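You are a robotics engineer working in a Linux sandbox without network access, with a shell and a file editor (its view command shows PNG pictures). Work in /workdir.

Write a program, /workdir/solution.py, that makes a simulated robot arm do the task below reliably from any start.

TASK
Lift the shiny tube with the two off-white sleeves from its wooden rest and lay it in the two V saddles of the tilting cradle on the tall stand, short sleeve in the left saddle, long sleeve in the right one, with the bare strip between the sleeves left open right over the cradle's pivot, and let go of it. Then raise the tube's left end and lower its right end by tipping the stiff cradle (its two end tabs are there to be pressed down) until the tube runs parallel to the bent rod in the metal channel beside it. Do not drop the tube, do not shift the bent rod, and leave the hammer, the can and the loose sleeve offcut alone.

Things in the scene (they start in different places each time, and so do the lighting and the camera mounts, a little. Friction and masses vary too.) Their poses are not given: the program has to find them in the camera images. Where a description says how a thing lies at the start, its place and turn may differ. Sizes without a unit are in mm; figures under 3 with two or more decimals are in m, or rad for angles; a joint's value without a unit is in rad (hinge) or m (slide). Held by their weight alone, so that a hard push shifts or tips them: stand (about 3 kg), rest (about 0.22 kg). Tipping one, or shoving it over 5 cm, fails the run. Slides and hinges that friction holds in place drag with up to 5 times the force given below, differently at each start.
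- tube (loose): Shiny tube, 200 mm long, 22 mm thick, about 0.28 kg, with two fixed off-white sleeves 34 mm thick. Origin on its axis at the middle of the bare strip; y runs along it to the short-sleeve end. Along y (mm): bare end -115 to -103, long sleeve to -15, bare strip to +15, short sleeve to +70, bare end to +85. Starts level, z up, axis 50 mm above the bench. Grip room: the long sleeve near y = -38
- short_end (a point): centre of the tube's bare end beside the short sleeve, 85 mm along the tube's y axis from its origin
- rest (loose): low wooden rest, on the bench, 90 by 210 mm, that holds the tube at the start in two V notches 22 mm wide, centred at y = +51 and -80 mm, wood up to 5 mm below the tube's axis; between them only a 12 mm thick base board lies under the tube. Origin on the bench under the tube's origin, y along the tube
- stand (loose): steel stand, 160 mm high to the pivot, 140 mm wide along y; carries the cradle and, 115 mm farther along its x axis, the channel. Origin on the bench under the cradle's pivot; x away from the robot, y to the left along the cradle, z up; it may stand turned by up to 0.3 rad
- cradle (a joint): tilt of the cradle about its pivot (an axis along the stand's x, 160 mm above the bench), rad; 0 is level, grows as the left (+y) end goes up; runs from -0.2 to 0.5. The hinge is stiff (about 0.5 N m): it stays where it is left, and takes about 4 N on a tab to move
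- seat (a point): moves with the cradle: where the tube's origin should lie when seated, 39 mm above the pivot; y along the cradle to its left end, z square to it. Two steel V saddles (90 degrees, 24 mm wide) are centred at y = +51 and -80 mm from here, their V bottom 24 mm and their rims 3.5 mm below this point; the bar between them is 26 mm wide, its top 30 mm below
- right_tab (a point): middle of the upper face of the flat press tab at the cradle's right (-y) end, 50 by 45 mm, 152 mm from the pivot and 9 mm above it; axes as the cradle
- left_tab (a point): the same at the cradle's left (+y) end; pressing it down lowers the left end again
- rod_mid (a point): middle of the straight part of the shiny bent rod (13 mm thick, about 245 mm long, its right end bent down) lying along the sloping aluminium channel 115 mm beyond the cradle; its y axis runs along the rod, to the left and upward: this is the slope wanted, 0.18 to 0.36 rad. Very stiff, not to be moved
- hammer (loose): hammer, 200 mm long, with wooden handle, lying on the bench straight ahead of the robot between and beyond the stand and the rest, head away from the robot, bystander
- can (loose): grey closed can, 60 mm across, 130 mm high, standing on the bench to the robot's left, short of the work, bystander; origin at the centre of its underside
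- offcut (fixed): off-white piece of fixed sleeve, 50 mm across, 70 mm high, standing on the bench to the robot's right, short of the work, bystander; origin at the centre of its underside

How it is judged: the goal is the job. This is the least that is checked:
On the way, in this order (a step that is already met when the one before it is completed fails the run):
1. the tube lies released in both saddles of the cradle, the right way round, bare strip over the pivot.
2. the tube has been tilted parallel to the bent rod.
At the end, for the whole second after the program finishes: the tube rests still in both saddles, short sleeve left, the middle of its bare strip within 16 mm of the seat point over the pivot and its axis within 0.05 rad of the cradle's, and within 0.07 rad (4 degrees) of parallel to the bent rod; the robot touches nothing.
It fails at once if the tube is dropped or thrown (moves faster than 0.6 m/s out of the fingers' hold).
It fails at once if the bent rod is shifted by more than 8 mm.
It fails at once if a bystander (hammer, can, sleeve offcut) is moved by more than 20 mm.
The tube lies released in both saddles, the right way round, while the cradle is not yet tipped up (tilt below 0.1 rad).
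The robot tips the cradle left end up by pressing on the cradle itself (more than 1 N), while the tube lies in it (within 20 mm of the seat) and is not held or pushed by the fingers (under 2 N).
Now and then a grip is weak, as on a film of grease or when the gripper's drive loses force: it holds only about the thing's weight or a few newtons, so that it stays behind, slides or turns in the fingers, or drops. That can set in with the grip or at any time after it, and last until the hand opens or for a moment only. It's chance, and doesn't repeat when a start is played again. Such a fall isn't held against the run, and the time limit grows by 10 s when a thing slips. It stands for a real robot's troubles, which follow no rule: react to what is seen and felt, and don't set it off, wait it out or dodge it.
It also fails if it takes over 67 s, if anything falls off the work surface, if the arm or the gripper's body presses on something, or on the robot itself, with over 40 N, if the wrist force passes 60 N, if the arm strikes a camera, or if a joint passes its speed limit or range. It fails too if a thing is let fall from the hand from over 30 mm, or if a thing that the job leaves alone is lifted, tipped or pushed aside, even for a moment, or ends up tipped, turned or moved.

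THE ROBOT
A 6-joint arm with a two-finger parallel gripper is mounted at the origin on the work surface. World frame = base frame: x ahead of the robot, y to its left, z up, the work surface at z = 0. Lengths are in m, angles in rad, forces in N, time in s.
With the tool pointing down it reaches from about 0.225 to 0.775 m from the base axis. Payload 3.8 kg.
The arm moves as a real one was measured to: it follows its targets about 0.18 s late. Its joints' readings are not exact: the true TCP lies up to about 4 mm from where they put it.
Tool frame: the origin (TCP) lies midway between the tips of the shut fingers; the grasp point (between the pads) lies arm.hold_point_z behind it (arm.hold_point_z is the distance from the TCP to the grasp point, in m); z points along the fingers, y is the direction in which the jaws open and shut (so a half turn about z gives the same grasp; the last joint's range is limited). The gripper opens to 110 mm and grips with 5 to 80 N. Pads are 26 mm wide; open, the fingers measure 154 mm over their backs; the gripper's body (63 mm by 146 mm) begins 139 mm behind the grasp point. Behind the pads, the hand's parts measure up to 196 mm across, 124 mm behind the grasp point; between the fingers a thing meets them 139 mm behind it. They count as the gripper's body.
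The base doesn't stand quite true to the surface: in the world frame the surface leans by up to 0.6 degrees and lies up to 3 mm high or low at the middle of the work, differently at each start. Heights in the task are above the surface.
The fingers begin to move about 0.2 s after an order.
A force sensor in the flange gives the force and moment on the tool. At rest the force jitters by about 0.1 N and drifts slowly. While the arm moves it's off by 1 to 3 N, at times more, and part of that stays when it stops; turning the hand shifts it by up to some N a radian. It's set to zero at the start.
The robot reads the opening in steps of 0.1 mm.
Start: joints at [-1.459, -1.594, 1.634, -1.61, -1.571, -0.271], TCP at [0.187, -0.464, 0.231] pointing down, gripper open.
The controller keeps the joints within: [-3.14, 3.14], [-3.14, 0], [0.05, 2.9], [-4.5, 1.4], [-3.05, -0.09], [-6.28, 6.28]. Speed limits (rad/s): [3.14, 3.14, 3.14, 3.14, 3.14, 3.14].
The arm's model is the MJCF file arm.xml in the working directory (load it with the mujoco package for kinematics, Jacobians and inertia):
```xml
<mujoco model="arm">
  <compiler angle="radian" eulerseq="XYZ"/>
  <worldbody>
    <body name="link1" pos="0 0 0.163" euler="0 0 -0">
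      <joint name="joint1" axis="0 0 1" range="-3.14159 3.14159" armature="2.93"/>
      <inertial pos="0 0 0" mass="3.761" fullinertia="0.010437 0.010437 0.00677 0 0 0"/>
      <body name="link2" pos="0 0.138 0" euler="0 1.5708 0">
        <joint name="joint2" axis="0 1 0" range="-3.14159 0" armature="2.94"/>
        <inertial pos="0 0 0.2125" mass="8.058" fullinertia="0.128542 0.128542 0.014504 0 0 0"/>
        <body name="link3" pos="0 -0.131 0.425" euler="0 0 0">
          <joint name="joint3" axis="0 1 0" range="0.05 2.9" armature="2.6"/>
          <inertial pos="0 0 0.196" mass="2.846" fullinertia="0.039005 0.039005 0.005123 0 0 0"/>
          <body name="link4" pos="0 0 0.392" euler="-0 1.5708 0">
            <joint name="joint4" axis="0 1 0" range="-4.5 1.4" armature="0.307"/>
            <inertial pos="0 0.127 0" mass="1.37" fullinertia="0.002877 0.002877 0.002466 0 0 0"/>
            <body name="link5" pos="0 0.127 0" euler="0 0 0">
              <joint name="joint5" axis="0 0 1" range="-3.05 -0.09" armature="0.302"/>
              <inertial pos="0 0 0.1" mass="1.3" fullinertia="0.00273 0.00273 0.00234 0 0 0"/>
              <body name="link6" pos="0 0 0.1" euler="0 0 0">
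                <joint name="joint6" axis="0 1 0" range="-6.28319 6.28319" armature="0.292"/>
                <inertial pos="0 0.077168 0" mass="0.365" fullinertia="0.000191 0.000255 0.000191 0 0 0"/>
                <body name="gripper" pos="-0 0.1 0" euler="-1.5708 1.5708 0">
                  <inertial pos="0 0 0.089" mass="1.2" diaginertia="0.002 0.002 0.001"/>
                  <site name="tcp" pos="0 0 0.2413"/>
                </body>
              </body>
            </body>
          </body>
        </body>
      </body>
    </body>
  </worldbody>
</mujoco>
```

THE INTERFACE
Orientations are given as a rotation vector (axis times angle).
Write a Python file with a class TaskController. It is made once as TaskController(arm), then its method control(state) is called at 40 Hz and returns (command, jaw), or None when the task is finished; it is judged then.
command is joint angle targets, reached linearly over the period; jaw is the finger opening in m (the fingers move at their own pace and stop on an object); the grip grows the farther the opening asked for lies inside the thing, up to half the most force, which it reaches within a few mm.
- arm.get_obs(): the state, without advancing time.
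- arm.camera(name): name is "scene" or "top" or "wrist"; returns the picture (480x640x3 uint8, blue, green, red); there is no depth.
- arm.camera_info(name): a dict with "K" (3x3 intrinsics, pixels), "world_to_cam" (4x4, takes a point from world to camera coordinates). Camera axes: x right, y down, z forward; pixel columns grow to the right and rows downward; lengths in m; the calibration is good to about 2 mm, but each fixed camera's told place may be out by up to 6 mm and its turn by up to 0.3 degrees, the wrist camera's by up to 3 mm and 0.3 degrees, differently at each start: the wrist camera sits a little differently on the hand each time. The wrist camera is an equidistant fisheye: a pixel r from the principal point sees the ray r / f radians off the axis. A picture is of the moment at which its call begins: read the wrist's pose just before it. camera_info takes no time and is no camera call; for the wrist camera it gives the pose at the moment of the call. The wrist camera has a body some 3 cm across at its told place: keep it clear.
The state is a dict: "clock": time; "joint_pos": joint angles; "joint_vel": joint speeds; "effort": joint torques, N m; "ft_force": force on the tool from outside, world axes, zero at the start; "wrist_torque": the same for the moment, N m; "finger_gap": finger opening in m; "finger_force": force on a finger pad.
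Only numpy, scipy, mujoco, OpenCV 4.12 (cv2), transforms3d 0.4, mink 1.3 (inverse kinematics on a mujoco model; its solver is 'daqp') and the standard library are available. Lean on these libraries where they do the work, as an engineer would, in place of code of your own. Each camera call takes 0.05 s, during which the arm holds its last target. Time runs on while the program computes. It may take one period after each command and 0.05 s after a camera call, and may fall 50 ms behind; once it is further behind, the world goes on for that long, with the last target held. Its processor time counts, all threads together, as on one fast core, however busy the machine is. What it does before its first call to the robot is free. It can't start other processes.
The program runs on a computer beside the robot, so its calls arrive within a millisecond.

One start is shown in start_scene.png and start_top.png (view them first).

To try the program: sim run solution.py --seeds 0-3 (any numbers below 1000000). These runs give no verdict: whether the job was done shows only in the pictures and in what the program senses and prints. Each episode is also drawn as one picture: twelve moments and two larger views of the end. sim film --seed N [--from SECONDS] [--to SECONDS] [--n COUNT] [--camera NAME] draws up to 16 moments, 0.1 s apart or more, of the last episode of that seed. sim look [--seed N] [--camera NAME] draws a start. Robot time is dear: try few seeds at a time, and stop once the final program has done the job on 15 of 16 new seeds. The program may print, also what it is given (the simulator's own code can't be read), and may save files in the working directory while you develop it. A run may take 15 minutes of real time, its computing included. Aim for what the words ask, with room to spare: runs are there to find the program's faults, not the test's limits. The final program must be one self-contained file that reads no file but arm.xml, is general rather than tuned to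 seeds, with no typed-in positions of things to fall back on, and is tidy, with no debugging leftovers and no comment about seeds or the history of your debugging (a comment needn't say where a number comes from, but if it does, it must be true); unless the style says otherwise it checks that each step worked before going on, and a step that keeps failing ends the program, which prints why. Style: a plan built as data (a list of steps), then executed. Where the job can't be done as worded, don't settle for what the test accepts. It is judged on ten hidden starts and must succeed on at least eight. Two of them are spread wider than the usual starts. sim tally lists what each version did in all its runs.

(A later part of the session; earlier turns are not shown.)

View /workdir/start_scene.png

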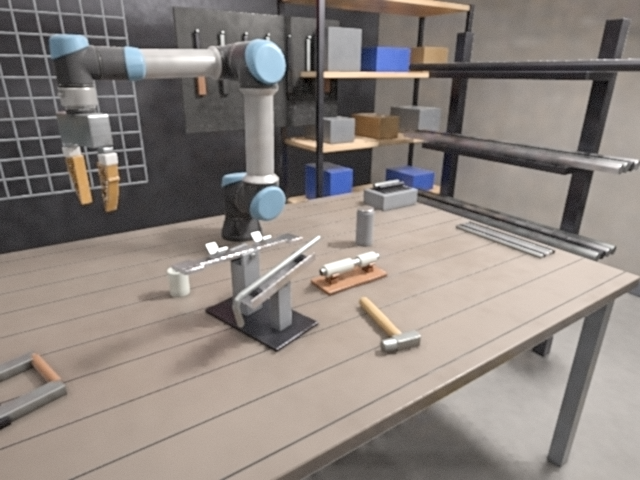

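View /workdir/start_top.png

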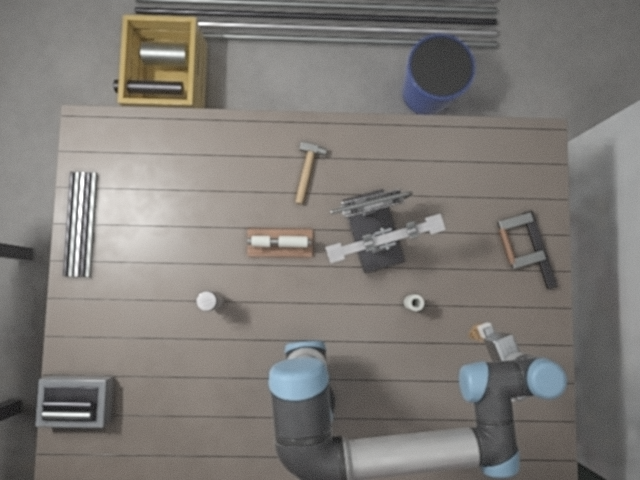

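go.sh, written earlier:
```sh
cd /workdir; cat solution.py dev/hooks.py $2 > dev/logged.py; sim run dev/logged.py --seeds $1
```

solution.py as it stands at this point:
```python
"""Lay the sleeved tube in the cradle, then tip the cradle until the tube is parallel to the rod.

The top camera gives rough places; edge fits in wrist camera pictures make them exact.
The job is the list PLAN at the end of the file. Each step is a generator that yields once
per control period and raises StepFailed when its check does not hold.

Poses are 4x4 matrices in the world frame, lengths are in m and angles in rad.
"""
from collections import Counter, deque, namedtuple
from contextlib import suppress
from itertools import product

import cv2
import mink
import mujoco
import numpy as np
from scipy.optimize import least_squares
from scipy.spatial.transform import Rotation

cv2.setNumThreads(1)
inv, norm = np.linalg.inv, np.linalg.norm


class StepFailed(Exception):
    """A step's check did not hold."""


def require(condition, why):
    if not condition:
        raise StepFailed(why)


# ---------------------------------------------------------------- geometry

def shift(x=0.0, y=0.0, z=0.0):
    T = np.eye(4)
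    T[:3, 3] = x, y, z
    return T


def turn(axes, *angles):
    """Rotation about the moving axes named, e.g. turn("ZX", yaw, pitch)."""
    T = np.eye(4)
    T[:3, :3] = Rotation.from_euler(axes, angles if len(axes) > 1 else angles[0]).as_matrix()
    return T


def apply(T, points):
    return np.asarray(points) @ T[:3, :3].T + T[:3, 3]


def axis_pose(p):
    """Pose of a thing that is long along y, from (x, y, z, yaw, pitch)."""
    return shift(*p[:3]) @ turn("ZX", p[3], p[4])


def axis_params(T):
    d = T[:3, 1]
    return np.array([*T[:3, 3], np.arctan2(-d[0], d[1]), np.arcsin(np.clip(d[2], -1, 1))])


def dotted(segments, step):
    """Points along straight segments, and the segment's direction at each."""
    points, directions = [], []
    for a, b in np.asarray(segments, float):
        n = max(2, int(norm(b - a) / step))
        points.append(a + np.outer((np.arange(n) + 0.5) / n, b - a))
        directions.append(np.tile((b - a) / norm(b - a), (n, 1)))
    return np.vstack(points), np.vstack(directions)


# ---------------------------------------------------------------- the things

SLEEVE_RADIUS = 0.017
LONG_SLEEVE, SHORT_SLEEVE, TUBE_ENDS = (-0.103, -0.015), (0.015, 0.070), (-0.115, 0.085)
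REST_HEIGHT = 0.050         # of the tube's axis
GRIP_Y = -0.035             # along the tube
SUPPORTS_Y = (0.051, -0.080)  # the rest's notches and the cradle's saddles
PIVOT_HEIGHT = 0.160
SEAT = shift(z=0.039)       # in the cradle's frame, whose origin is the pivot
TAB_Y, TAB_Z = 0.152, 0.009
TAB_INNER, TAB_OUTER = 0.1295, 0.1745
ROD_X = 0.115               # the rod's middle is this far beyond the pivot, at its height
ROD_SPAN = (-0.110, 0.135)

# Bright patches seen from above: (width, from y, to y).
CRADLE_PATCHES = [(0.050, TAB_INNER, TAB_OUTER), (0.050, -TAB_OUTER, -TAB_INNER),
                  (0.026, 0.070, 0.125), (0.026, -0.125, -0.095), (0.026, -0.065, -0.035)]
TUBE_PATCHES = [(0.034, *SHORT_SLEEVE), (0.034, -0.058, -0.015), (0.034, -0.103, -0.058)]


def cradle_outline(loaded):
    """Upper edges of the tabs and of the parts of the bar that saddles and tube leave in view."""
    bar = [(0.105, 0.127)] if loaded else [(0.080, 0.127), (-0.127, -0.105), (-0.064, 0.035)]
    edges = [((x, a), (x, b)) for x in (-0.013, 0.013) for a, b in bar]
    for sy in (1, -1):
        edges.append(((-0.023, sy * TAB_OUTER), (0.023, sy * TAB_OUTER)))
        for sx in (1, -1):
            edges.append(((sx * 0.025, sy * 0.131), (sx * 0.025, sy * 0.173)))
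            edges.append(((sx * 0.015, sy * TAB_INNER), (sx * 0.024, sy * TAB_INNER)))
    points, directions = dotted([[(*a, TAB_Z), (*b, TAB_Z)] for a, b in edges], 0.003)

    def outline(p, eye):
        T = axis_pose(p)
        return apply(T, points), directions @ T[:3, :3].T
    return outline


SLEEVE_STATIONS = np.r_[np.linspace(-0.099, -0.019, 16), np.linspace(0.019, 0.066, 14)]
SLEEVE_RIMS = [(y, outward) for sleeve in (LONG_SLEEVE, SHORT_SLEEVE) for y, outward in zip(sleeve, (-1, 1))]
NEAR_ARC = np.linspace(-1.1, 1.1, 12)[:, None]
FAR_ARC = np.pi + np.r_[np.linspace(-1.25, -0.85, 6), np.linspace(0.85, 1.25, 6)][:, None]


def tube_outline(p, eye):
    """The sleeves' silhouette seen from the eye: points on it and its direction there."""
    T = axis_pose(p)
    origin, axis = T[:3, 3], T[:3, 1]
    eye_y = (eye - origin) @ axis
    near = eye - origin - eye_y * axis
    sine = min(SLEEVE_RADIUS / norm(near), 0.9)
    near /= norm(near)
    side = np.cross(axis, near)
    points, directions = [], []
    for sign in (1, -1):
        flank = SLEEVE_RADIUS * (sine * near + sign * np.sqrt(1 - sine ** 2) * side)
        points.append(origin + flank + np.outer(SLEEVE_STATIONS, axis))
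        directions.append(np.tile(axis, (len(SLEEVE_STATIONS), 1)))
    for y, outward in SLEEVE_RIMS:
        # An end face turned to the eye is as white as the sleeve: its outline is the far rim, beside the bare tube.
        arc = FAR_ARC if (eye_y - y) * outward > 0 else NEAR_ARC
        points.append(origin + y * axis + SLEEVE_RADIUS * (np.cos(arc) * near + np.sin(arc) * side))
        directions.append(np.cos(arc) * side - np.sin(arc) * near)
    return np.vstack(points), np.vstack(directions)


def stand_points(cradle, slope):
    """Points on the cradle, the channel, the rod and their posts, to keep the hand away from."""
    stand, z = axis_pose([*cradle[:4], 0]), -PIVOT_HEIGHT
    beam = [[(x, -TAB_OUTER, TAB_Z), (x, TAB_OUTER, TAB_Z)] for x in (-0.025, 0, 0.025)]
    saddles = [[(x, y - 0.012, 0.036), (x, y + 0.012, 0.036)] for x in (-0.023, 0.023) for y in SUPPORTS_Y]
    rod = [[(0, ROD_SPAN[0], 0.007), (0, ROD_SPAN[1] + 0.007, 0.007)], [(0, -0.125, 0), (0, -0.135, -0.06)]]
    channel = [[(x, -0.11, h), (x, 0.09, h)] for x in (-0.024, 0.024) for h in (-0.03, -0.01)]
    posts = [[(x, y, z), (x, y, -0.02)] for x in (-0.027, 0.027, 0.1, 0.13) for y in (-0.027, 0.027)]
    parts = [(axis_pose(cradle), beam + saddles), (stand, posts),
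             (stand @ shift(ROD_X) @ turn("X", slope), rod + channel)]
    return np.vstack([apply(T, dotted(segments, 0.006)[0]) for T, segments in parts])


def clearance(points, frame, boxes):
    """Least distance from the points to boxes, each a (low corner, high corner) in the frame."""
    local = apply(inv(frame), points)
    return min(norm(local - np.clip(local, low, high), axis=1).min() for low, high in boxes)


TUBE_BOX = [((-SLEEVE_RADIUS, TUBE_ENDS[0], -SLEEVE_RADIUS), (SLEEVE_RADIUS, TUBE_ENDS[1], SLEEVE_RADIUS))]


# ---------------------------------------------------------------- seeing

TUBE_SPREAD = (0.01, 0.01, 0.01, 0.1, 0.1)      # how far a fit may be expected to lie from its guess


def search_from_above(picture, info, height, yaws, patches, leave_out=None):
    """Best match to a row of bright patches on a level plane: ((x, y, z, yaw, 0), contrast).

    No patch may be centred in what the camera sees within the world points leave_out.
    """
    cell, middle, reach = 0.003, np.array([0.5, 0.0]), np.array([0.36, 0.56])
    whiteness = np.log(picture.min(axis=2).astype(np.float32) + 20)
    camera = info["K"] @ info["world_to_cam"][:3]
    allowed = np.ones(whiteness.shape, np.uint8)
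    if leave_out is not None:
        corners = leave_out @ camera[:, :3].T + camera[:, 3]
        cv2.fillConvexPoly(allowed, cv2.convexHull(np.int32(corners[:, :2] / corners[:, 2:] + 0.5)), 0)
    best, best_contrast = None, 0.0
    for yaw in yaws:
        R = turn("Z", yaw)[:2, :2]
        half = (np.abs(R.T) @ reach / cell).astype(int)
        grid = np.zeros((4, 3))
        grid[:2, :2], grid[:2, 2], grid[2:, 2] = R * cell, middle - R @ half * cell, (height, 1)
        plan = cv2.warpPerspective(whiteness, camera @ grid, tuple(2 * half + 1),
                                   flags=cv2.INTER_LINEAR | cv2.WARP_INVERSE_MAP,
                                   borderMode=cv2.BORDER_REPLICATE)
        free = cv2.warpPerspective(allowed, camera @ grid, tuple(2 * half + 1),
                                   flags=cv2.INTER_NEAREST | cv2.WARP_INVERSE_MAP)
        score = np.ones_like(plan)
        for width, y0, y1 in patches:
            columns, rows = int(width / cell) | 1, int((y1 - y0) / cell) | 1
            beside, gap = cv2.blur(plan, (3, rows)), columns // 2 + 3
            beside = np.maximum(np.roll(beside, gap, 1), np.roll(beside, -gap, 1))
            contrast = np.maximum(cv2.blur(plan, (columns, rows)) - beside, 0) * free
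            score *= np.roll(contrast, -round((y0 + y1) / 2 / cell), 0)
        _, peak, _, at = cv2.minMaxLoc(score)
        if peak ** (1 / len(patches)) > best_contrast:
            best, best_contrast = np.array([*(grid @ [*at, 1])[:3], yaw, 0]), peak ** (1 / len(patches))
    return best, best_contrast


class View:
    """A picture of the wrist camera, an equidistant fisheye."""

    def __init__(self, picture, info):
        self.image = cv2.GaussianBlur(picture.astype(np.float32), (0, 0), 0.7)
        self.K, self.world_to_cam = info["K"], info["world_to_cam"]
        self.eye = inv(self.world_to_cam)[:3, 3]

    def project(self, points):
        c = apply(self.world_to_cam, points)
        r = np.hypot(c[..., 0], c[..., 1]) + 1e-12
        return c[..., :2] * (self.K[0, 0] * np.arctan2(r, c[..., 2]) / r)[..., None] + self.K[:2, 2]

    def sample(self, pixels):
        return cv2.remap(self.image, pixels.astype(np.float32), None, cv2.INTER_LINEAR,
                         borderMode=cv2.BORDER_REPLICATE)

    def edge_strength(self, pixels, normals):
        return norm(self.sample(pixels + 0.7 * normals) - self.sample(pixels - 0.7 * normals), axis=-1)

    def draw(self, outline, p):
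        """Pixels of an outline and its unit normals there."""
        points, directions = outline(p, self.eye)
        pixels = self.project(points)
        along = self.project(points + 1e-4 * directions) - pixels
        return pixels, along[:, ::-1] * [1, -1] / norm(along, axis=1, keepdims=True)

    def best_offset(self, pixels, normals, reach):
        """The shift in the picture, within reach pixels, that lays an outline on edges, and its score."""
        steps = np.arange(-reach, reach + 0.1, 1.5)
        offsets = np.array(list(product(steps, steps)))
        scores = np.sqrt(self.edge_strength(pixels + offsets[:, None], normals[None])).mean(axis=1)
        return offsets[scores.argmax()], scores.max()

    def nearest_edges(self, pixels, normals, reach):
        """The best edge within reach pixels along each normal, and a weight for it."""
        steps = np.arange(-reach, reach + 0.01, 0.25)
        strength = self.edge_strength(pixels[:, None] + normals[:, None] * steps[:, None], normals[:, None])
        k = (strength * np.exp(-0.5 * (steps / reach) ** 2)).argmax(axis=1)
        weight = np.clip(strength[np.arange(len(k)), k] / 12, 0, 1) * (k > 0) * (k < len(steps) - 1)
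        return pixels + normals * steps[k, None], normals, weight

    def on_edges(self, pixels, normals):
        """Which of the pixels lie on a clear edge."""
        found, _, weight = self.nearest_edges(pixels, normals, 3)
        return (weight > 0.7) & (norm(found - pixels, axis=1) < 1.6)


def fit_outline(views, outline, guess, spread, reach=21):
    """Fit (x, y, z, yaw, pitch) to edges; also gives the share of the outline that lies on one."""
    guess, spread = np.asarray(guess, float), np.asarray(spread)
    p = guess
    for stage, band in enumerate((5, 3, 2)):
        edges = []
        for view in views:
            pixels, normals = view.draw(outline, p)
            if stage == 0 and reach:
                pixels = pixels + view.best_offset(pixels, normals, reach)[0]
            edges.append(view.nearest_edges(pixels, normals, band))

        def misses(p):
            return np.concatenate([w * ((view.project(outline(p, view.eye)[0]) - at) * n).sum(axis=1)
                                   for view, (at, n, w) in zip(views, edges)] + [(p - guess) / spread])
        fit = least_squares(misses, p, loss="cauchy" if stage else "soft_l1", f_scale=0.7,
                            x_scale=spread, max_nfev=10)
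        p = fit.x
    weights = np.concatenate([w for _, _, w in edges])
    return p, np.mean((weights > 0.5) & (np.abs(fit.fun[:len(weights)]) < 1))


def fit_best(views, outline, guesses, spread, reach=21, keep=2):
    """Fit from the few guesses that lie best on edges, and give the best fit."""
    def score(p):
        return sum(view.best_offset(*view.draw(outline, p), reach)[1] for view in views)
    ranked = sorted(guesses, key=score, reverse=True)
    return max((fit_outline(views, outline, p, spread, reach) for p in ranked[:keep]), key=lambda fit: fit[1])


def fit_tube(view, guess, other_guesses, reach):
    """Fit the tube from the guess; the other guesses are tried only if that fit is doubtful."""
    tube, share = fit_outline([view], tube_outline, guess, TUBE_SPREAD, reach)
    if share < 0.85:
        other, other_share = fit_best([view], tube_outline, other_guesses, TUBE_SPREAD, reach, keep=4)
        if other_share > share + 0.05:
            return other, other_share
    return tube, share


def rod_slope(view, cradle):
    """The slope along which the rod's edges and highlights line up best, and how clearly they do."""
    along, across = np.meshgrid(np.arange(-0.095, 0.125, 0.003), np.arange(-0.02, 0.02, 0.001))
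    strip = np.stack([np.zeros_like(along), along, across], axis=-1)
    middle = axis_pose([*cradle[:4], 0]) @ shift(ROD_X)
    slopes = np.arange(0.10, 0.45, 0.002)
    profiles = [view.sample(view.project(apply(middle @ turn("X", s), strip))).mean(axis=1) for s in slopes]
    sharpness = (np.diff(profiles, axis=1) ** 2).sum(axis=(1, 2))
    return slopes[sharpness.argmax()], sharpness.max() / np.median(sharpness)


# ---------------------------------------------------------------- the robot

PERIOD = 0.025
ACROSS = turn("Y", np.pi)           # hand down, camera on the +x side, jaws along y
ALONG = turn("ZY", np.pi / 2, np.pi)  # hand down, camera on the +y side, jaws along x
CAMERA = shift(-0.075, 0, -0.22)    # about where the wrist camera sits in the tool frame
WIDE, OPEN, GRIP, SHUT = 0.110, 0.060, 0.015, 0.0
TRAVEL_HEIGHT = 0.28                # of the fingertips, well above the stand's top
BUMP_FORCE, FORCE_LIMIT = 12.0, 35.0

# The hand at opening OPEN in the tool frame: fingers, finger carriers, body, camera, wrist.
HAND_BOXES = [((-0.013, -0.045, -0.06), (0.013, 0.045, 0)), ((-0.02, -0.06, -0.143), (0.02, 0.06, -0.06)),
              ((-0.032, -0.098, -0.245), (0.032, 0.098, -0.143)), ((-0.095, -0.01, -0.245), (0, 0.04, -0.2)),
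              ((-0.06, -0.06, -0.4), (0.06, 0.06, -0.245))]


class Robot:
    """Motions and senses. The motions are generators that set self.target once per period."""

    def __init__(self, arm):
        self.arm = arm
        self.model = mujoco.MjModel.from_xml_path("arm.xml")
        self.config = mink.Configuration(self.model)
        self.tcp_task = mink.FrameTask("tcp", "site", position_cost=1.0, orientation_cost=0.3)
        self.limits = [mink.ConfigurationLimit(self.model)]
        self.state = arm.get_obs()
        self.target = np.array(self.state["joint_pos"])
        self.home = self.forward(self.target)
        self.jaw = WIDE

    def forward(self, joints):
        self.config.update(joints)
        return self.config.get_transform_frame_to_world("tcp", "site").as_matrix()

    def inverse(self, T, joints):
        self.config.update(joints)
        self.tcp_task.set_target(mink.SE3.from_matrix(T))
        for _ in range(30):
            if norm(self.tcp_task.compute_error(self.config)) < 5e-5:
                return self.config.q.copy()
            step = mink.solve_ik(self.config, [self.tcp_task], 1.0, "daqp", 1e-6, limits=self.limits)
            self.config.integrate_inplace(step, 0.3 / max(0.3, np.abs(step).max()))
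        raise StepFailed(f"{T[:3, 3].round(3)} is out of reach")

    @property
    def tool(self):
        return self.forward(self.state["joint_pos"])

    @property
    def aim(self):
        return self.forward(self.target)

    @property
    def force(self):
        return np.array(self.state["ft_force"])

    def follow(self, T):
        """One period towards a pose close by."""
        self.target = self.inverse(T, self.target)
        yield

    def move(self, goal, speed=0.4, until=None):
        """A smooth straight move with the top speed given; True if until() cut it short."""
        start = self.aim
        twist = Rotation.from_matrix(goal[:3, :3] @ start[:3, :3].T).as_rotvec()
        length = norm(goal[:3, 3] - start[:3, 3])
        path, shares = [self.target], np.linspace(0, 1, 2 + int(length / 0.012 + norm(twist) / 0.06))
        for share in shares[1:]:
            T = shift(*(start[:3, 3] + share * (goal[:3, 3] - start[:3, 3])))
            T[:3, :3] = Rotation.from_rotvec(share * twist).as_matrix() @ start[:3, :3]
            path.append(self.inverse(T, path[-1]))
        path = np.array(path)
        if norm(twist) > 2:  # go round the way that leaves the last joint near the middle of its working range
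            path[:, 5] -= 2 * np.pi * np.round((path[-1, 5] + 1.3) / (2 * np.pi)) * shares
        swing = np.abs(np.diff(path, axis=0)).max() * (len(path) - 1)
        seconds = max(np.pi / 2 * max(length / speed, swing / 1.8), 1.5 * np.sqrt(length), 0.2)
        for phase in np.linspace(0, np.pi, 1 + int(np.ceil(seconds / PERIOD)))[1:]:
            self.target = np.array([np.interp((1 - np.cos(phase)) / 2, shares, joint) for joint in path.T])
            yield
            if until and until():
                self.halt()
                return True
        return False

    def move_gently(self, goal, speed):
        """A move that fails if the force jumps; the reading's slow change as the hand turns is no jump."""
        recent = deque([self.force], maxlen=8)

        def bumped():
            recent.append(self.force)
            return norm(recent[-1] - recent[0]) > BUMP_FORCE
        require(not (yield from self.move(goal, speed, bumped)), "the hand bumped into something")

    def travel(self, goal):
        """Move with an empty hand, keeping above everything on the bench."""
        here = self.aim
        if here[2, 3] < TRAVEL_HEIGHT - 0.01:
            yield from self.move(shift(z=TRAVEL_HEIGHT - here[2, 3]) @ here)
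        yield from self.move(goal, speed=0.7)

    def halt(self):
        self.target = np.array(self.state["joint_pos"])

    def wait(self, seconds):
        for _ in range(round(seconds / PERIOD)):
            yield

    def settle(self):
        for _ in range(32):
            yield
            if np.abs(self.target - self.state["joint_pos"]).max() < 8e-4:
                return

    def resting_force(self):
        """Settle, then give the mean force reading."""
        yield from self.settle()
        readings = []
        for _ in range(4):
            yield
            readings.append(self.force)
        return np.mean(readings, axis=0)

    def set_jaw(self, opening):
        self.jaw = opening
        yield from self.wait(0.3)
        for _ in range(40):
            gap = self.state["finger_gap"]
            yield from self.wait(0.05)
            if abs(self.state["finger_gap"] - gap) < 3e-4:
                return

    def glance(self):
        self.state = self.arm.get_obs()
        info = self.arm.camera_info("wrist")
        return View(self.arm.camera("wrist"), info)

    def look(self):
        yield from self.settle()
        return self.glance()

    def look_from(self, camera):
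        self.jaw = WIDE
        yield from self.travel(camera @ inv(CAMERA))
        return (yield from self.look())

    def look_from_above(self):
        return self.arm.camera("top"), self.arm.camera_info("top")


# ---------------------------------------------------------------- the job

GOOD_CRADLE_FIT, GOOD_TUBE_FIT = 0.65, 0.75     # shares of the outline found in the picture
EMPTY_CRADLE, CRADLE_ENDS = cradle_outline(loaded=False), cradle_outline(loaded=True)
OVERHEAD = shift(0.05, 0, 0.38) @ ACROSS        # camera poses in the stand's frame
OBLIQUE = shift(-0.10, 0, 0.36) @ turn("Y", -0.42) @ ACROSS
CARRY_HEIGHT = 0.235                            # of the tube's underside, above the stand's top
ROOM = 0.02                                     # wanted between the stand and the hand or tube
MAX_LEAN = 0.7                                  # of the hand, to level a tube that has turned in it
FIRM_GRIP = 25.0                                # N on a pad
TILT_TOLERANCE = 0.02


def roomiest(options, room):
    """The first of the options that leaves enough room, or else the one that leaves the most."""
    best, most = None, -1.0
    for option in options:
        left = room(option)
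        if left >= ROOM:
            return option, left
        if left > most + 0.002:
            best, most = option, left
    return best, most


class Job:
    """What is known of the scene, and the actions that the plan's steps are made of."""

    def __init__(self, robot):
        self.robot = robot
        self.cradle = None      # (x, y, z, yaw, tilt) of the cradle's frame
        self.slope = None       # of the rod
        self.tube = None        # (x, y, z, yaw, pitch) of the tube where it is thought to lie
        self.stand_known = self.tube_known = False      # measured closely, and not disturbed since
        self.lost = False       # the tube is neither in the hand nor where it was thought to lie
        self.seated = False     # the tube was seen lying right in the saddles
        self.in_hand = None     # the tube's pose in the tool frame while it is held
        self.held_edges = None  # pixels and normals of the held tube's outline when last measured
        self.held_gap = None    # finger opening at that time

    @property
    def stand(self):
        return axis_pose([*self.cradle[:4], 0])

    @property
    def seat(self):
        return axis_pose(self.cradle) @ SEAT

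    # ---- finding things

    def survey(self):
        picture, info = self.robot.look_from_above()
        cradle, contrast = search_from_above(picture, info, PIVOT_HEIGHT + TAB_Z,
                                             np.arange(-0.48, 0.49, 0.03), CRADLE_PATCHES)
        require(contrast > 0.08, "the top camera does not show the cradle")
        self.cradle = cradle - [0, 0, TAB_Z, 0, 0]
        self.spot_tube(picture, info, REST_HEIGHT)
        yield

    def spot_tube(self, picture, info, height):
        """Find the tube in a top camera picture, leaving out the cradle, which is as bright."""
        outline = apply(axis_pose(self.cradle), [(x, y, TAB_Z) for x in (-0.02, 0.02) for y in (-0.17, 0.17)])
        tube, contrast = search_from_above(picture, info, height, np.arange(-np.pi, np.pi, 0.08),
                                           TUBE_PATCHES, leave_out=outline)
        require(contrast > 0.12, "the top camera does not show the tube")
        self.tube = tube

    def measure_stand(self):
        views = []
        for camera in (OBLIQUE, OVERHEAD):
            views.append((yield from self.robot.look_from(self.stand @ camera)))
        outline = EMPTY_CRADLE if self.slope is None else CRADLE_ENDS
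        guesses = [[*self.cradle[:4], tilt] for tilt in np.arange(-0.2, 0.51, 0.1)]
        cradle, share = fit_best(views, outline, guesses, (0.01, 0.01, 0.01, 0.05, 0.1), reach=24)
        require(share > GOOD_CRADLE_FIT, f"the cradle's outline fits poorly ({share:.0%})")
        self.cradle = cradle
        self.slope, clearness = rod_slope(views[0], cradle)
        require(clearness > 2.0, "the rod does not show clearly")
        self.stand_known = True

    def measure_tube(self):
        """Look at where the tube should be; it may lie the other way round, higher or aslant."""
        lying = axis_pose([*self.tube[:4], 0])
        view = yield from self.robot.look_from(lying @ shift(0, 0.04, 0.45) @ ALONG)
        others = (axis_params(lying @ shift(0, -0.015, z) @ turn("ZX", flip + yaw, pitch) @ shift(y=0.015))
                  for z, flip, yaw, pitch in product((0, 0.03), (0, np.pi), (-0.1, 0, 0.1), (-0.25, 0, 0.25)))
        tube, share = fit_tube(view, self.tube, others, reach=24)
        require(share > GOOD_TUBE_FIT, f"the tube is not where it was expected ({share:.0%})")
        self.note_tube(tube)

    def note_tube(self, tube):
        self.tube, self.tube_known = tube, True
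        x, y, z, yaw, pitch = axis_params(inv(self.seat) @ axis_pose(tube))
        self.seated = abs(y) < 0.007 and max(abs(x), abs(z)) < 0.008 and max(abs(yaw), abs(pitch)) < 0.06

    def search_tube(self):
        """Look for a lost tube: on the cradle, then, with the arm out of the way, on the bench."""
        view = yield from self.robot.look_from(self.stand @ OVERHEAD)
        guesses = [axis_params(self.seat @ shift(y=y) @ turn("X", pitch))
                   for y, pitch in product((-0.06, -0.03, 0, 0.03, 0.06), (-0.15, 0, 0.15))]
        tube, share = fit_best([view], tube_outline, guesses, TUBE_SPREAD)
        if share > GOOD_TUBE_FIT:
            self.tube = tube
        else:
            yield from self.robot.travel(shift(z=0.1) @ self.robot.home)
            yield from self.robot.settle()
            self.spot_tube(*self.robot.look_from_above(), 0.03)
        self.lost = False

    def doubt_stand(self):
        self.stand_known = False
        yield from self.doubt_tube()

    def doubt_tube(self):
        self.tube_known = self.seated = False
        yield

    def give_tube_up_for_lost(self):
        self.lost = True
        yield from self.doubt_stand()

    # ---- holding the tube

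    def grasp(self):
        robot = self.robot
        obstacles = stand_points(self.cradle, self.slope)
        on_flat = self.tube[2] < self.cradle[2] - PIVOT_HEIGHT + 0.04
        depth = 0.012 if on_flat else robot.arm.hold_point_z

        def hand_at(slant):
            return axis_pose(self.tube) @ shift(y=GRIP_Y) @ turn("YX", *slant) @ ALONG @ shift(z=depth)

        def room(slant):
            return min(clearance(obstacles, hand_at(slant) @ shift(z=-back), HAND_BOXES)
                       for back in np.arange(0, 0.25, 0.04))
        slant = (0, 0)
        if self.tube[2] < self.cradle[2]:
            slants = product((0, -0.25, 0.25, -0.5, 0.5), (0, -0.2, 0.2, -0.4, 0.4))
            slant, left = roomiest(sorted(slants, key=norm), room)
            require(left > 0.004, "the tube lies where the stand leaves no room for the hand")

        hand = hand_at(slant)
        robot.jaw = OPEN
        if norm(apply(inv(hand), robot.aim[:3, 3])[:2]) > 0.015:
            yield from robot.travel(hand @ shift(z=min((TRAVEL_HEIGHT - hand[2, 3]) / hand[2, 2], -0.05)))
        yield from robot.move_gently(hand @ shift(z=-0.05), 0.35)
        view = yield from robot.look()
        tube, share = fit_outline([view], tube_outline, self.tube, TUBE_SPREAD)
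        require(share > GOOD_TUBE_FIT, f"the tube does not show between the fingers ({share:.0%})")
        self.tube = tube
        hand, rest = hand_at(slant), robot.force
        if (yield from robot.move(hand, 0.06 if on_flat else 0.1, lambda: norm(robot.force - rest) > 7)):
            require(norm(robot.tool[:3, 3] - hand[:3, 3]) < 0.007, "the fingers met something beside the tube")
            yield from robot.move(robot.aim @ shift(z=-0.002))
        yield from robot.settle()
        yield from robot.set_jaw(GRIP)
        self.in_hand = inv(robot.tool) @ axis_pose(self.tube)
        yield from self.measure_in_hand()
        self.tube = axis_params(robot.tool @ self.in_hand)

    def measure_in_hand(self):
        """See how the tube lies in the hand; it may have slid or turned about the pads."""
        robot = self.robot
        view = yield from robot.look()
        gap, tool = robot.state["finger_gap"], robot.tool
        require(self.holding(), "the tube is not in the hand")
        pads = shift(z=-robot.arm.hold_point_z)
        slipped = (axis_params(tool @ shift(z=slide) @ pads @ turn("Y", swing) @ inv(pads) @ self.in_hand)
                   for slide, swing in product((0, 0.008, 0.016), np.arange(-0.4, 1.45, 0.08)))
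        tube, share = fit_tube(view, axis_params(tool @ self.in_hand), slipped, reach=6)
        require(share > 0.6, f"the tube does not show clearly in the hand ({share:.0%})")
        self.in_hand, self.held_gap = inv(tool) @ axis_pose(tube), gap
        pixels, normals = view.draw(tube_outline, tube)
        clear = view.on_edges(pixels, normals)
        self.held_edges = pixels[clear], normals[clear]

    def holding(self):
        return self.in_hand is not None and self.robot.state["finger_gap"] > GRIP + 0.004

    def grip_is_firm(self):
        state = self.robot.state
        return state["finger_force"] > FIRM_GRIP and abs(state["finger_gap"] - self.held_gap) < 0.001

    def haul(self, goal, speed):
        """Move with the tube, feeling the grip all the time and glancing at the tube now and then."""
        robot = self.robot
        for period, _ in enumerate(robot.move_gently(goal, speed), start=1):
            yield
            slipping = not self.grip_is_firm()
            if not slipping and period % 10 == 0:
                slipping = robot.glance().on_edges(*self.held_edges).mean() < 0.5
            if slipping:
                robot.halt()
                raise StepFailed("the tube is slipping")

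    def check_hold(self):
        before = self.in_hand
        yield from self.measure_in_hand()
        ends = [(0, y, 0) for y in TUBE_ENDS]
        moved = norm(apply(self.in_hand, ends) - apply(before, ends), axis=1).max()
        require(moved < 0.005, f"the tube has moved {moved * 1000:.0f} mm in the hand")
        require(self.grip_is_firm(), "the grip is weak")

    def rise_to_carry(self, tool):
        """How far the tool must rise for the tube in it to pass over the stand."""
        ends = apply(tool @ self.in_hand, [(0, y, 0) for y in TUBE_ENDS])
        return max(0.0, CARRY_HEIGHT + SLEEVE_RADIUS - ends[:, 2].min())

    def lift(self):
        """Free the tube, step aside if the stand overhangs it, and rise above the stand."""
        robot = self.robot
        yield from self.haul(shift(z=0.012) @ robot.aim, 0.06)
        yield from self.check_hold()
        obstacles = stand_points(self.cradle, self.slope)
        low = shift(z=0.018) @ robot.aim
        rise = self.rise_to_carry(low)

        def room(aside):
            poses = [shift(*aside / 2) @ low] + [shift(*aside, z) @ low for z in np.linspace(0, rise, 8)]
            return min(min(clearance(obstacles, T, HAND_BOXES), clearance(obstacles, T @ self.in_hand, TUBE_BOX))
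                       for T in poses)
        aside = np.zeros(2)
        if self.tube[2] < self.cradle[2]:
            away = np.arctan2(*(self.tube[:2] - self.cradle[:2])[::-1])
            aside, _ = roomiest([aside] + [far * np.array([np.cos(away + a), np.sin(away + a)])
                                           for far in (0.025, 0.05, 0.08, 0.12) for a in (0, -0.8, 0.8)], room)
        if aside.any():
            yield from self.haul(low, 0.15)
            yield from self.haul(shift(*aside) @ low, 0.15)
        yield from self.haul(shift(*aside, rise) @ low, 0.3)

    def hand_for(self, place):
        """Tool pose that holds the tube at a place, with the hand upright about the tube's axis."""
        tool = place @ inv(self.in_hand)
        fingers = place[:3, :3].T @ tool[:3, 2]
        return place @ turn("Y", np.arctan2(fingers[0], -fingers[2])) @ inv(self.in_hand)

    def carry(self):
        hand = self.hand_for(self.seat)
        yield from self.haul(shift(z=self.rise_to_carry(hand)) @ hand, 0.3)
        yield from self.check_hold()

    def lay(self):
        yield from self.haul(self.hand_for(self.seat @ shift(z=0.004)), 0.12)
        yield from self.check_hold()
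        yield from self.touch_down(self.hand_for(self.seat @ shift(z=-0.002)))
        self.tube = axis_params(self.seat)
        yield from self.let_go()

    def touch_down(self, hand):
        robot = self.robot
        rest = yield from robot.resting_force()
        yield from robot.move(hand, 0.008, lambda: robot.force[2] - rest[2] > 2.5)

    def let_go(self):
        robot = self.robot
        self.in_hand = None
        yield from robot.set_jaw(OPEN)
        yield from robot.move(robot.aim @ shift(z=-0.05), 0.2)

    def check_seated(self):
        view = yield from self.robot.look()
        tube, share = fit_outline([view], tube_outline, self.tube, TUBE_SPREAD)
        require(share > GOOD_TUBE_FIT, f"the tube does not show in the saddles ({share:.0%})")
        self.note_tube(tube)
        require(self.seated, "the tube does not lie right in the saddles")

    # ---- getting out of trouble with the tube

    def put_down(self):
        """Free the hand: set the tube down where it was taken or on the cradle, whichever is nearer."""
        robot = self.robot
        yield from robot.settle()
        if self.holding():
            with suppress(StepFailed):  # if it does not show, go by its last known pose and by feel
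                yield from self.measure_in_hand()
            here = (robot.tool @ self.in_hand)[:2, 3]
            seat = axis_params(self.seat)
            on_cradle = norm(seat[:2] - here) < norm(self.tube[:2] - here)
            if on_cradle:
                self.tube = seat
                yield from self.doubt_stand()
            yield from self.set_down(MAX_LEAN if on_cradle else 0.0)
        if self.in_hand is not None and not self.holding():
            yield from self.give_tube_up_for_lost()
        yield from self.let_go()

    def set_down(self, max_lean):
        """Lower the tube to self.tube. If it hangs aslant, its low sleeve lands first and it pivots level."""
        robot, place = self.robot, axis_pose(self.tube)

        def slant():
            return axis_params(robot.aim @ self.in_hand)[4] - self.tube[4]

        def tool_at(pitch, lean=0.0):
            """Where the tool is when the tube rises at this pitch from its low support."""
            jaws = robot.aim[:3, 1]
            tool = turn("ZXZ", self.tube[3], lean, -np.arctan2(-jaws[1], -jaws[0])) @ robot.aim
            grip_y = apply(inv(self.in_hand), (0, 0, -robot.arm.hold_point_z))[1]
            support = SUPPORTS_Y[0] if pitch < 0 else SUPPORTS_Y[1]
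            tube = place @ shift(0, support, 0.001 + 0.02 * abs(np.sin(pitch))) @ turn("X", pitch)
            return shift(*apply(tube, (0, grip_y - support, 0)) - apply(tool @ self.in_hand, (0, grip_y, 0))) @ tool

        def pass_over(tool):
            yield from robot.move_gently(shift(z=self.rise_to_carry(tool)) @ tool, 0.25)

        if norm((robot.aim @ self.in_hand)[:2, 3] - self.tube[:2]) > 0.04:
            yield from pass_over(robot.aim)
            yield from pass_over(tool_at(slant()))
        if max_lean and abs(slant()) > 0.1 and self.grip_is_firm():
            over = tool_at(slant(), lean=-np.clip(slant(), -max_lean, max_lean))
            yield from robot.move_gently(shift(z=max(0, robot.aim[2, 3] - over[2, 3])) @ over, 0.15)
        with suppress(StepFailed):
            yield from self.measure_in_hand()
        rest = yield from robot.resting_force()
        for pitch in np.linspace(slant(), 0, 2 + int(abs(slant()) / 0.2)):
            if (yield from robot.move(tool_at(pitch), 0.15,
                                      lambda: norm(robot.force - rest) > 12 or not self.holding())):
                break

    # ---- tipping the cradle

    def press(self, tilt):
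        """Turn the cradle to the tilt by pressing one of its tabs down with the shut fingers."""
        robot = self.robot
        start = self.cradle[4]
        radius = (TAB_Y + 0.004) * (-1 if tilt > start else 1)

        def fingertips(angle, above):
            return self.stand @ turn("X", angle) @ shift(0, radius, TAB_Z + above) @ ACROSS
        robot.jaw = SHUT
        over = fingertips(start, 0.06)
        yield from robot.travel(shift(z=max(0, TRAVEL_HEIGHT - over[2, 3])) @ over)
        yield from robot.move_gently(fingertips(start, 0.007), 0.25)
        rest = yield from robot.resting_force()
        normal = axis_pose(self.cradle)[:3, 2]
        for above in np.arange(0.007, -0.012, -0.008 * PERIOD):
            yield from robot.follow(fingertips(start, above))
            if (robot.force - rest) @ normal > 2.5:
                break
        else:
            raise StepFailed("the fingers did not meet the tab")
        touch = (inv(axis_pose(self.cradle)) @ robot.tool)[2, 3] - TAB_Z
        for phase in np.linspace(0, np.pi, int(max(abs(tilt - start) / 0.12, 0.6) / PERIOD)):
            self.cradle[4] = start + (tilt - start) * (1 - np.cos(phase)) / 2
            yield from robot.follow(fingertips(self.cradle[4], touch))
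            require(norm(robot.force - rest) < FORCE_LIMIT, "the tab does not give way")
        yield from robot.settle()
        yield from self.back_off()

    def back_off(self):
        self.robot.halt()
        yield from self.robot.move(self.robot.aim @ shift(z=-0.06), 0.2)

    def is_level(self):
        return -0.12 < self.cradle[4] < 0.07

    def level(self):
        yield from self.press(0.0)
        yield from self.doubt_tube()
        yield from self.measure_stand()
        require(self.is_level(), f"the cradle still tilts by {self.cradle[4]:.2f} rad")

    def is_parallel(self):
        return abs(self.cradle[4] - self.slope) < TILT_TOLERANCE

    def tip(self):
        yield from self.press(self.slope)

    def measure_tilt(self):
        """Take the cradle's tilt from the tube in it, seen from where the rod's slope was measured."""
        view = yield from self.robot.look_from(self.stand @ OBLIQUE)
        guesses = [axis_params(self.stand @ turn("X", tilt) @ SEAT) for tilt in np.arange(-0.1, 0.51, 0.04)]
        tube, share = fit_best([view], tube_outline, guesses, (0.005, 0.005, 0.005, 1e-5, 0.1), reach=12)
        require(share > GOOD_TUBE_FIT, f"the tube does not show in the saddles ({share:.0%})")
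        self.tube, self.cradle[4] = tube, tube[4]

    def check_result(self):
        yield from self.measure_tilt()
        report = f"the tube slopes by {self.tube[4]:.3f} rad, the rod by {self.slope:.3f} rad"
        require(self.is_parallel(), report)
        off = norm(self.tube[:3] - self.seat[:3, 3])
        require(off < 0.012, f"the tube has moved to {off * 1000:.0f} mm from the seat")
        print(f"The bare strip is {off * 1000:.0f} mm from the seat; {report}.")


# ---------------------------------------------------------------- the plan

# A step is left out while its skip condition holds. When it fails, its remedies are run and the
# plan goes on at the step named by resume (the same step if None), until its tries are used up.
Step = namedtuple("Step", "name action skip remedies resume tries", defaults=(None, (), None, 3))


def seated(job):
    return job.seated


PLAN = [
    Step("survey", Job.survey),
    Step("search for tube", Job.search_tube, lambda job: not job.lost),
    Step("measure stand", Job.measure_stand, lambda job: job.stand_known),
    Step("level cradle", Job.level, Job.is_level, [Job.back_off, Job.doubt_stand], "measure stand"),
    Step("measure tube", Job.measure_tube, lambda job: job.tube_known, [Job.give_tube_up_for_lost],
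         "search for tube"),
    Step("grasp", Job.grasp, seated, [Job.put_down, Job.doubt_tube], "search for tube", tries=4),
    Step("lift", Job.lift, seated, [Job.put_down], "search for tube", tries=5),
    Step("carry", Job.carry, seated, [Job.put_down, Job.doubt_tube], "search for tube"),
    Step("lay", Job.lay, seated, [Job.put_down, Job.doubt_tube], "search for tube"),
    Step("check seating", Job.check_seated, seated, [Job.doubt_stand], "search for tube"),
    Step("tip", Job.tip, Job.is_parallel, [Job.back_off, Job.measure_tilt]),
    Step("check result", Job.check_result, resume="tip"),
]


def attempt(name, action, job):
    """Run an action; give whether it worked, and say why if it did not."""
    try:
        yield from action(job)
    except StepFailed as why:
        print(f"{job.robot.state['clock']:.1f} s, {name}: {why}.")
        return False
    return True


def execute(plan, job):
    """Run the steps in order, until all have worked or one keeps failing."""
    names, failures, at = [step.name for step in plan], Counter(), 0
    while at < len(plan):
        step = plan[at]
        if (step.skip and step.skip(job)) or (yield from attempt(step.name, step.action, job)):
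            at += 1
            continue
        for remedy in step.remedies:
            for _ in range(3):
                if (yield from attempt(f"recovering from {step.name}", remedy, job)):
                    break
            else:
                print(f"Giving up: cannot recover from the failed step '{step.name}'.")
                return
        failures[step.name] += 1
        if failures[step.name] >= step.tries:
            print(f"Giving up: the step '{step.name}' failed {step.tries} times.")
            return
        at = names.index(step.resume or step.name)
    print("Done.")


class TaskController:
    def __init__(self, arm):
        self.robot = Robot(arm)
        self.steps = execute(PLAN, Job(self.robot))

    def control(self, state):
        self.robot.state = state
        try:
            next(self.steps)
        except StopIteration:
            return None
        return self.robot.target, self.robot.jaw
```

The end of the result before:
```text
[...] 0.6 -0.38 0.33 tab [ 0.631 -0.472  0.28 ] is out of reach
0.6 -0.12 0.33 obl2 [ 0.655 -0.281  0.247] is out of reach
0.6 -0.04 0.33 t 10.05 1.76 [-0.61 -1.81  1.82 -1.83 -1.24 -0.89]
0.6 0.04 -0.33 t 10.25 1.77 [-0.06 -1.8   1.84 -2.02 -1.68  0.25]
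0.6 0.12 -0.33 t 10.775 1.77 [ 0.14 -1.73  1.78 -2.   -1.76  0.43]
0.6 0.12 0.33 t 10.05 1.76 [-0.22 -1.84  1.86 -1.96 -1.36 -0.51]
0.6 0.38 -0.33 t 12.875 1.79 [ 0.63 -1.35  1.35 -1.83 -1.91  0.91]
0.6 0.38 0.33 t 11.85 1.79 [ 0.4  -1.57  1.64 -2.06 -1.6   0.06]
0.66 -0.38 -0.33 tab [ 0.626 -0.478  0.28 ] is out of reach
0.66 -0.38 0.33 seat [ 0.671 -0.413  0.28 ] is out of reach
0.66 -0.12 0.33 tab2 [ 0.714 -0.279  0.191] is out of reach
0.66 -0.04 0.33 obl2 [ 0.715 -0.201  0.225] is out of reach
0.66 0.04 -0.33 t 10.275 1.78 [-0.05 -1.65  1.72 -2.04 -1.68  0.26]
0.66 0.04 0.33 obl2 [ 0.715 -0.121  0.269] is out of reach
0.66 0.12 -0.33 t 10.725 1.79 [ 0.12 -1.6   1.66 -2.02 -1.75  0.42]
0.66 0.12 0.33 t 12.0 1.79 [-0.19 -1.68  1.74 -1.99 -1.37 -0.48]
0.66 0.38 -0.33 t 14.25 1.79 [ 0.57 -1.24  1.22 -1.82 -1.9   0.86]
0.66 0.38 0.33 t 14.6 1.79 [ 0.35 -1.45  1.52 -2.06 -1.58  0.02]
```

```bash
cd /workdir; python - <<'E'
s=open('solution.py').read()
def rep(a,b):
    global s
    assert s.count(a)==1,(s.count(a),a)
    s=s.replace(a,b)
rep('''            yield from self.move(shift(z=TRAVEL_HEIGHT - here[2, 3]) @ here)
''','''            upright = shift(*here[:2, 3], TRAVEL_HEIGHT) @ turn("Z", hand_yaw(here)) @ ALONG
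            yield from self.move_gently(upright, 0.4)
''')
rep('''class Robot:''','''def hand_yaw(tool):
    """How far the hand is turned about the vertical from ALONG."""
    return np.arctan2(-tool[1, 1], -tool[0, 1])


class Robot:''')
rep('''            jaws = robot.aim[:3, 1]
''','')
rep("-np.arctan2(-jaws[1], -jaws[0])) @ robot.aim","-hand_yaw(robot.aim)) @ robot.aim")
rep('''    @property
    def tool(self):''','''    def reaches(self, T):
        """Whether a pose can be reached without stretching the elbow nearly straight."""
        with suppress(StepFailed):
            return self.inverse(T, self.target)[2] > 0.45
        return False

    @property
    def tool(self):''')
rep('''            return self.stand @ turn("X", angle) @ shift(0, radius, TAB_Z + above) @ ACROSS
        robot.jaw = SHUT
        over = fingertips(start, 0.06)
        yield from robot.travel(shift(z=max(0, TRAVEL_HEIGHT - over[2, 3])) @ over)
''','''            return (self.stand @ turn("X", angle) @ shift(0, radius, TAB_Z + above + 0.013 * np.sin(lean))
                    @ turn("Y", -lean) @ ACROSS)

        def overhead():
            return shift(z=TRAVEL_HEIGHT - fingertips(start, 0)[2, 3]) @ fingertips(start, 0)

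        for lean in (0, 0.25, 0.5):     # leaning towards the robot brings a far tab within reach
            if robot.reaches(overhead()) and robot.reaches(fingertips(tilt, 0.06)):
                break
        robot.jaw = SHUT
        yield from robot.travel(overhead())
''')
rep('''        touch = (inv(axis_pose(self.cradle)) @ robot.tool)[2, 3] - TAB_Z
''','''        touch = (robot.tool - fingertips(start, 0))[:3, 3] @ normal
''')
rep('''            upright = shift(*here[:2, 3], TRAVEL_HEIGHT) @ turn("Z", hand_yaw(here)) @ ALONG
            yield from self.move_gently(upright, 0.4)
''','''            upright = shift(*here[:2, 3], TRAVEL_HEIGHT) @ turn("Z", hand_yaw(here)) @ ALONG
            yield from self.move_gently(upright if self.reaches(upright) else
                                        shift(z=TRAVEL_HEIGHT - here[2, 3]) @ here, 0.4)
''')
open('solution.py','w').write(s)
E
cat > dev/reach.py <<'E'
import sys; sys.path.insert(0,'/workdir')
from solution import *
q0=np.array([-1.459, -1.594, 1.634, -1.61, -1.571, -0.271])
class A:
    hold_point_z=.0189
    def get_obs(s): return dict(joint_pos=q0,ft_force=np.zeros(3))
for x,y,a in product((.38,.5,.57,.62),(-.36,-.3,-.1,.1,.36),(-.33,.33)):
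    r=Robot(A()); j=Job(r); j.cradle=np.array([x,y,.16,a,0]); S=j.stand
    def run(g):
        for _ in g:
            r.state['joint_pos']=r.target
            r.state['ft_force']=np.array([0,0,4.*(r.tool[2,3]<.172)])
    try:
        for nm,g in (('obl',r.travel(S@OBLIQUE@inv(CAMERA))),('over',r.travel(S@OVERHEAD@inv(CAMERA))),('seat',r.travel(S@shift(0,-.035,.075)@ALONG)),('press',j.press(.36)),('obl2',r.travel(S@OBLIQUE@inv(CAMERA)))): run(g)
    except StepFailed as e: print(x,y,a,nm,e)
E
python dev/reach.py
```

```text
0.57 -0.36 0.33 obl2 [ 0.597 -0.529  0.234] is out of reach
0.62 -0.36 0.33 obl2 [ 0.647 -0.529  0.177] is out of reach
0.62 -0.3 0.33 obl2 [ 0.647 -0.469  0.269] is out of reach
```

```bash
cd /workdir; python - <<'E'
s=open('solution.py').read()
def rep(a,b):
    global s
    assert s.count(a)==1,(s.count(a),a)
    s=s.replace(a,b)
rep('''        here = self.aim
        if here[2, 3] < TRAVEL_HEIGHT - 0.01:
            upright = shift(*here[:2, 3], TRAVEL_HEIGHT) @ turn("Z", hand_yaw(here)) @ ALONG
            yield from self.move_gently(upright if self.reaches(upright) else
                                        shift(z=TRAVEL_HEIGHT - here[2, 3]) @ here, 0.4)
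''','''        if self.aim[2, 3] < TRAVEL_HEIGHT - 0.01:
            yield from self.move_gently(raised(self.aim), 0.4)
''')
rep('''class Robot:''','''def raised(tool):
    return shift(z=TRAVEL_HEIGHT - tool[2, 3]) @ tool


class Robot:''')
rep('''        def overhead():
            return shift(z=TRAVEL_HEIGHT - fingertips(start, 0)[2, 3]) @ fingertips(start, 0)

''','')
rep("if robot.reaches(overhead()) and robot.reaches(fingertips(tilt, 0.06)):","if all(robot.reaches(raised(fingertips(angle, 0.06))) for angle in (start, tilt)):")
rep("robot.travel(overhead())","robot.travel(raised(fingertips(start, 0.06)))")
rep("> 0.45","> 0.4")
open('solution.py','w').write(s)
E
python dev/reach.py
cat > dev/emu.py <<'E'
# ---- development only: imitate a grip fault part-way through the carry
_TC2=TaskController
class TaskController(_TC2):
    t0=None; done=False
    def control(self,st):
        st=dict(st)
        on=self.t0 is not None and not self.done and st['clock']<self.t0+DUR
        if on and FAKE and st['finger_gap']>0.03: st['finger_force']=40.; st['finger_gap']=self.gap
        r=_TC2.control(self,st)
        if r is None: return r
        q,j=r
        if self.t0 is None and j==GRIP and st['finger_force']>30 and self.robot.tool[2,3]>ZTRIG:
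            self.t0=st['clock']+DELAY; self.gap=st['finger_gap']
        if self.t0 is not None and j!=GRIP: self.done=True
        if self.t0 is not None and not self.done and self.t0<=st['clock']<self.t0+DUR: j=JAW
        return q,j
E
(echo "ZTRIG=0.2;DELAY=0.3;DUR=0.3;JAW=0.045;FAKE=False"; cat dev/emu.py) > dev/e1.py
bash dev/go.sh 10-11 dev/e1.py
```

```text
0.57 -0.36 0.33 obl2 [ 0.597 -0.529  0.234] is out of reach
0.62 -0.36 0.33 obl2 [ 0.647 -0.529  0.177] is out of reach
0.62 -0.3 0.33 obl2 [ 0.647 -0.469  0.269] is out of reach
seed 10: ran (50.05 s, 1.5 s of it while the program computed)
  peaks (forces smoothed over 0.04 s; joint_speed as a share of its limit): {'wrist_N': 7.41, 'joint_speed': 0.56}
  printed:
      0.3 measure stand [ 0.517  0.161  0.16  -0.215  0.024] 0.346
      4.5 measure tube [ 0.481 -0.137  0.048  0.668 -0.011] 0.346
    13.1 s, carry: the tube is slipping.
      19.8 measure stand [ 0.517  0.161  0.16  -0.214  0.022] 0.344
      23.9 measure tube [ 0.512 -0.114  0.031  0.109 -0.209] 0.344
      39.3 check seating [-0.0001  0.     -0.0015 -0.0027 -0.0127] 0.344
    The bare strip is 5 mm from the seat; the tube slopes by 0.354 rad, the rod by 0.344 rad.
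    Done.
    LOG 19081114
seed 11: ran (49.45 s, 1.5 s of it while the program computed)
  peaks (forces smoothed over 0.04 s; joint_speed as a share of its limit): {'wrist_N': 6.5, 'joint_speed': 0.56}
  printed:
      0.4 measure stand [ 0.491  0.118  0.155 -0.291 -0.056] 0.206
      4.5 measure tube [ 0.461 -0.277  0.046 -0.419 -0.01 ] 0.206
    12.6 s, carry: the tube is slipping.
      18.9 measure stand [ 0.491  0.118  0.155 -0.29  -0.054] 0.206
      23.1 measure tube [ 0.508 -0.278  0.028 -0.911  0.001] 0.206
      39.5 check seating [ 0.0039  0.0003 -0.0003 -0.0008 -0.003 ] 0.206
    The bare strip is 2 mm from the seat; the tube slopes by 0.201 rad, the rod by 0.206 rad.
    Done.
    LOG 19099364
seed 10 drawn, picture: /workdir/pics/film_16_10.png
seed 11 drawn, picture: /workdir/pics/film_16_11.png
2 run
```

View /workdir/pics/film_16_10.png

```bash
cd /workdir; (echo "ZTRIG=0.2;DELAY=1.2;DUR=100;JAW=0.03385;FAKE=True"; cat dev/emu.py) > dev/e2.py
bash dev/go.sh 12-13 dev/e2.py
```

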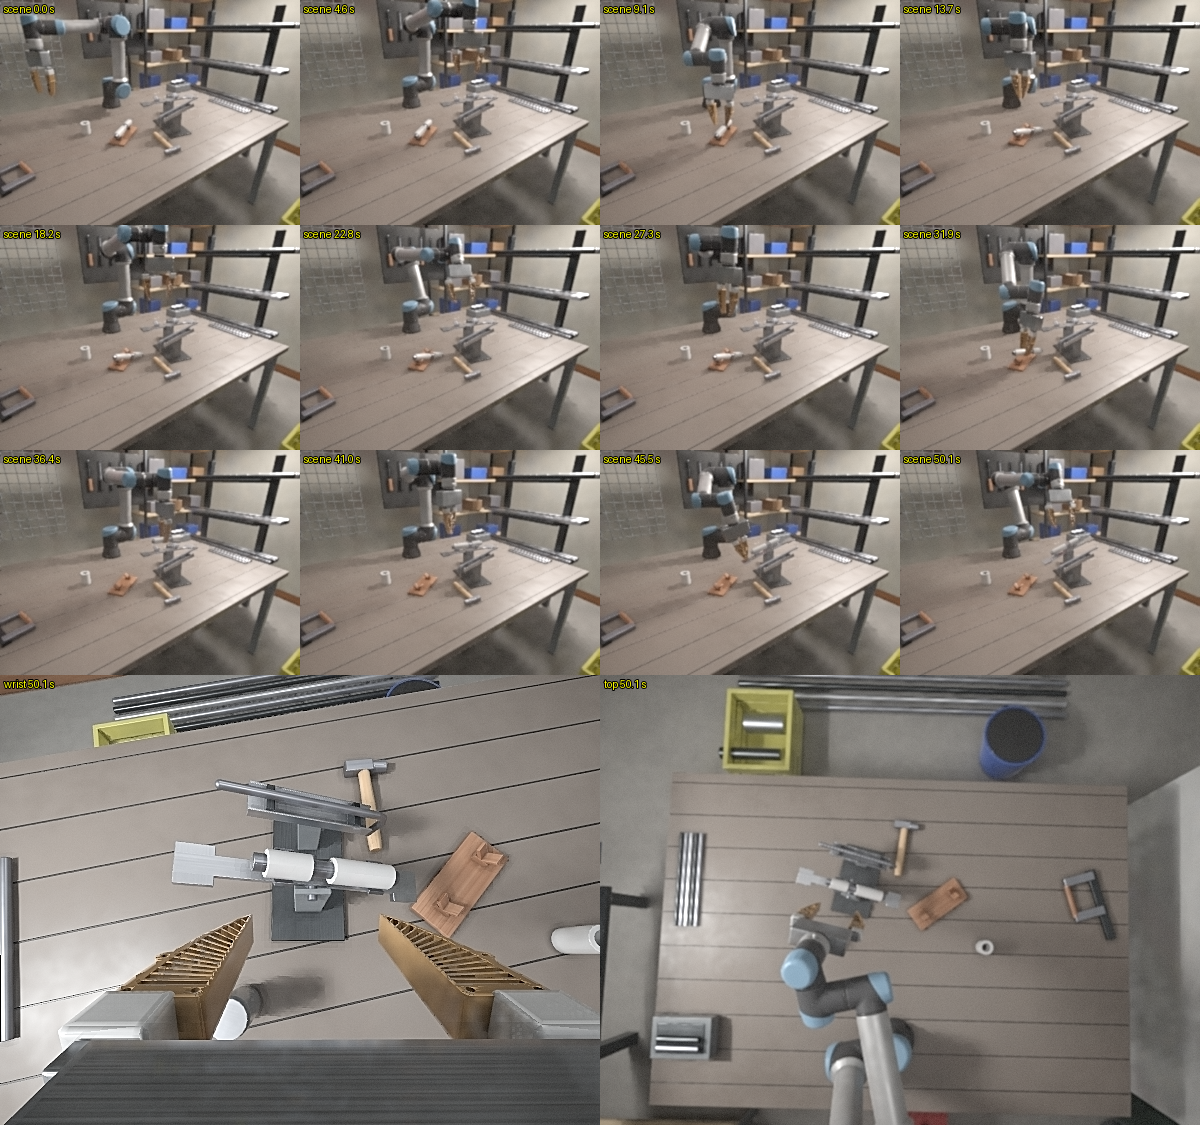

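```text
seed 12: ran (31.67 s, 2.6 s of it while the program computed)
  peaks (forces smoothed over 0.04 s; joint_speed as a share of its limit): {'wrist_N': 7.67, 'joint_speed': 0.45}
  printed:
      0.6 measure stand [ 0.442 -0.15   0.162 -0.201 -0.065] 0.236
      3.4 measure tube [ 0.561  0.297  0.051 -0.71  -0.009] 0.236
    11.5 s, carry: the tube is slipping.
    19.1 s, measure tube: the tube is not where it was expected (59%).
      22.4 measure stand [ 0.442 -0.149  0.163 -0.201 -0.078] 0.234
    25.2 s, measure tube: [0.768 0.172 0.287] is out of reach.
      27.3 measure stand [ 0.442 -0.149  0.163 -0.202 -0.077] 0.234
    30.1 s, measure tube: [0.768 0.172 0.288] is out of reach.
    Giving up: the step 'measure tube' failed 3 times.
    LOG 19156213
seed 13: ran (50.36 s, 2.13 s of it while the program computed)
  peaks (forces smoothed over 0.04 s; joint_speed as a share of its limit): {'wrist_N': 7.36, 'joint_speed': 0.54}
  printed:
      0.6 measure stand [ 0.521 -0.281  0.16  -0.152 -0.037] 0.324
      3.5 measure tube [ 0.583  0.278  0.048 -0.589 -0.021] 0.324
    11.7 s, carry: the tube is slipping.
    19.0 s, measure tube: the tube is not where it was expected (71%).
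      22.4 measure stand [ 0.521 -0.281  0.16  -0.151 -0.036] 0.324
      25.4 measure tube [ 0.573  0.034  0.014 -0.413 -0.024] 0.324
      38.0 check seating [ 0.0022  0.0001 -0.0019  0.0006 -0.0086] 0.324
    The bare strip is 4 mm from the seat; the tube slopes by 0.312 rad, the rod by 0.324 rad.
    Done.
    LOG 19187293
seed 12 drawn, picture: /workdir/pics/film_18_12.png
seed 13 drawn, picture: /workdir/pics/film_18_13.png
2 run
```

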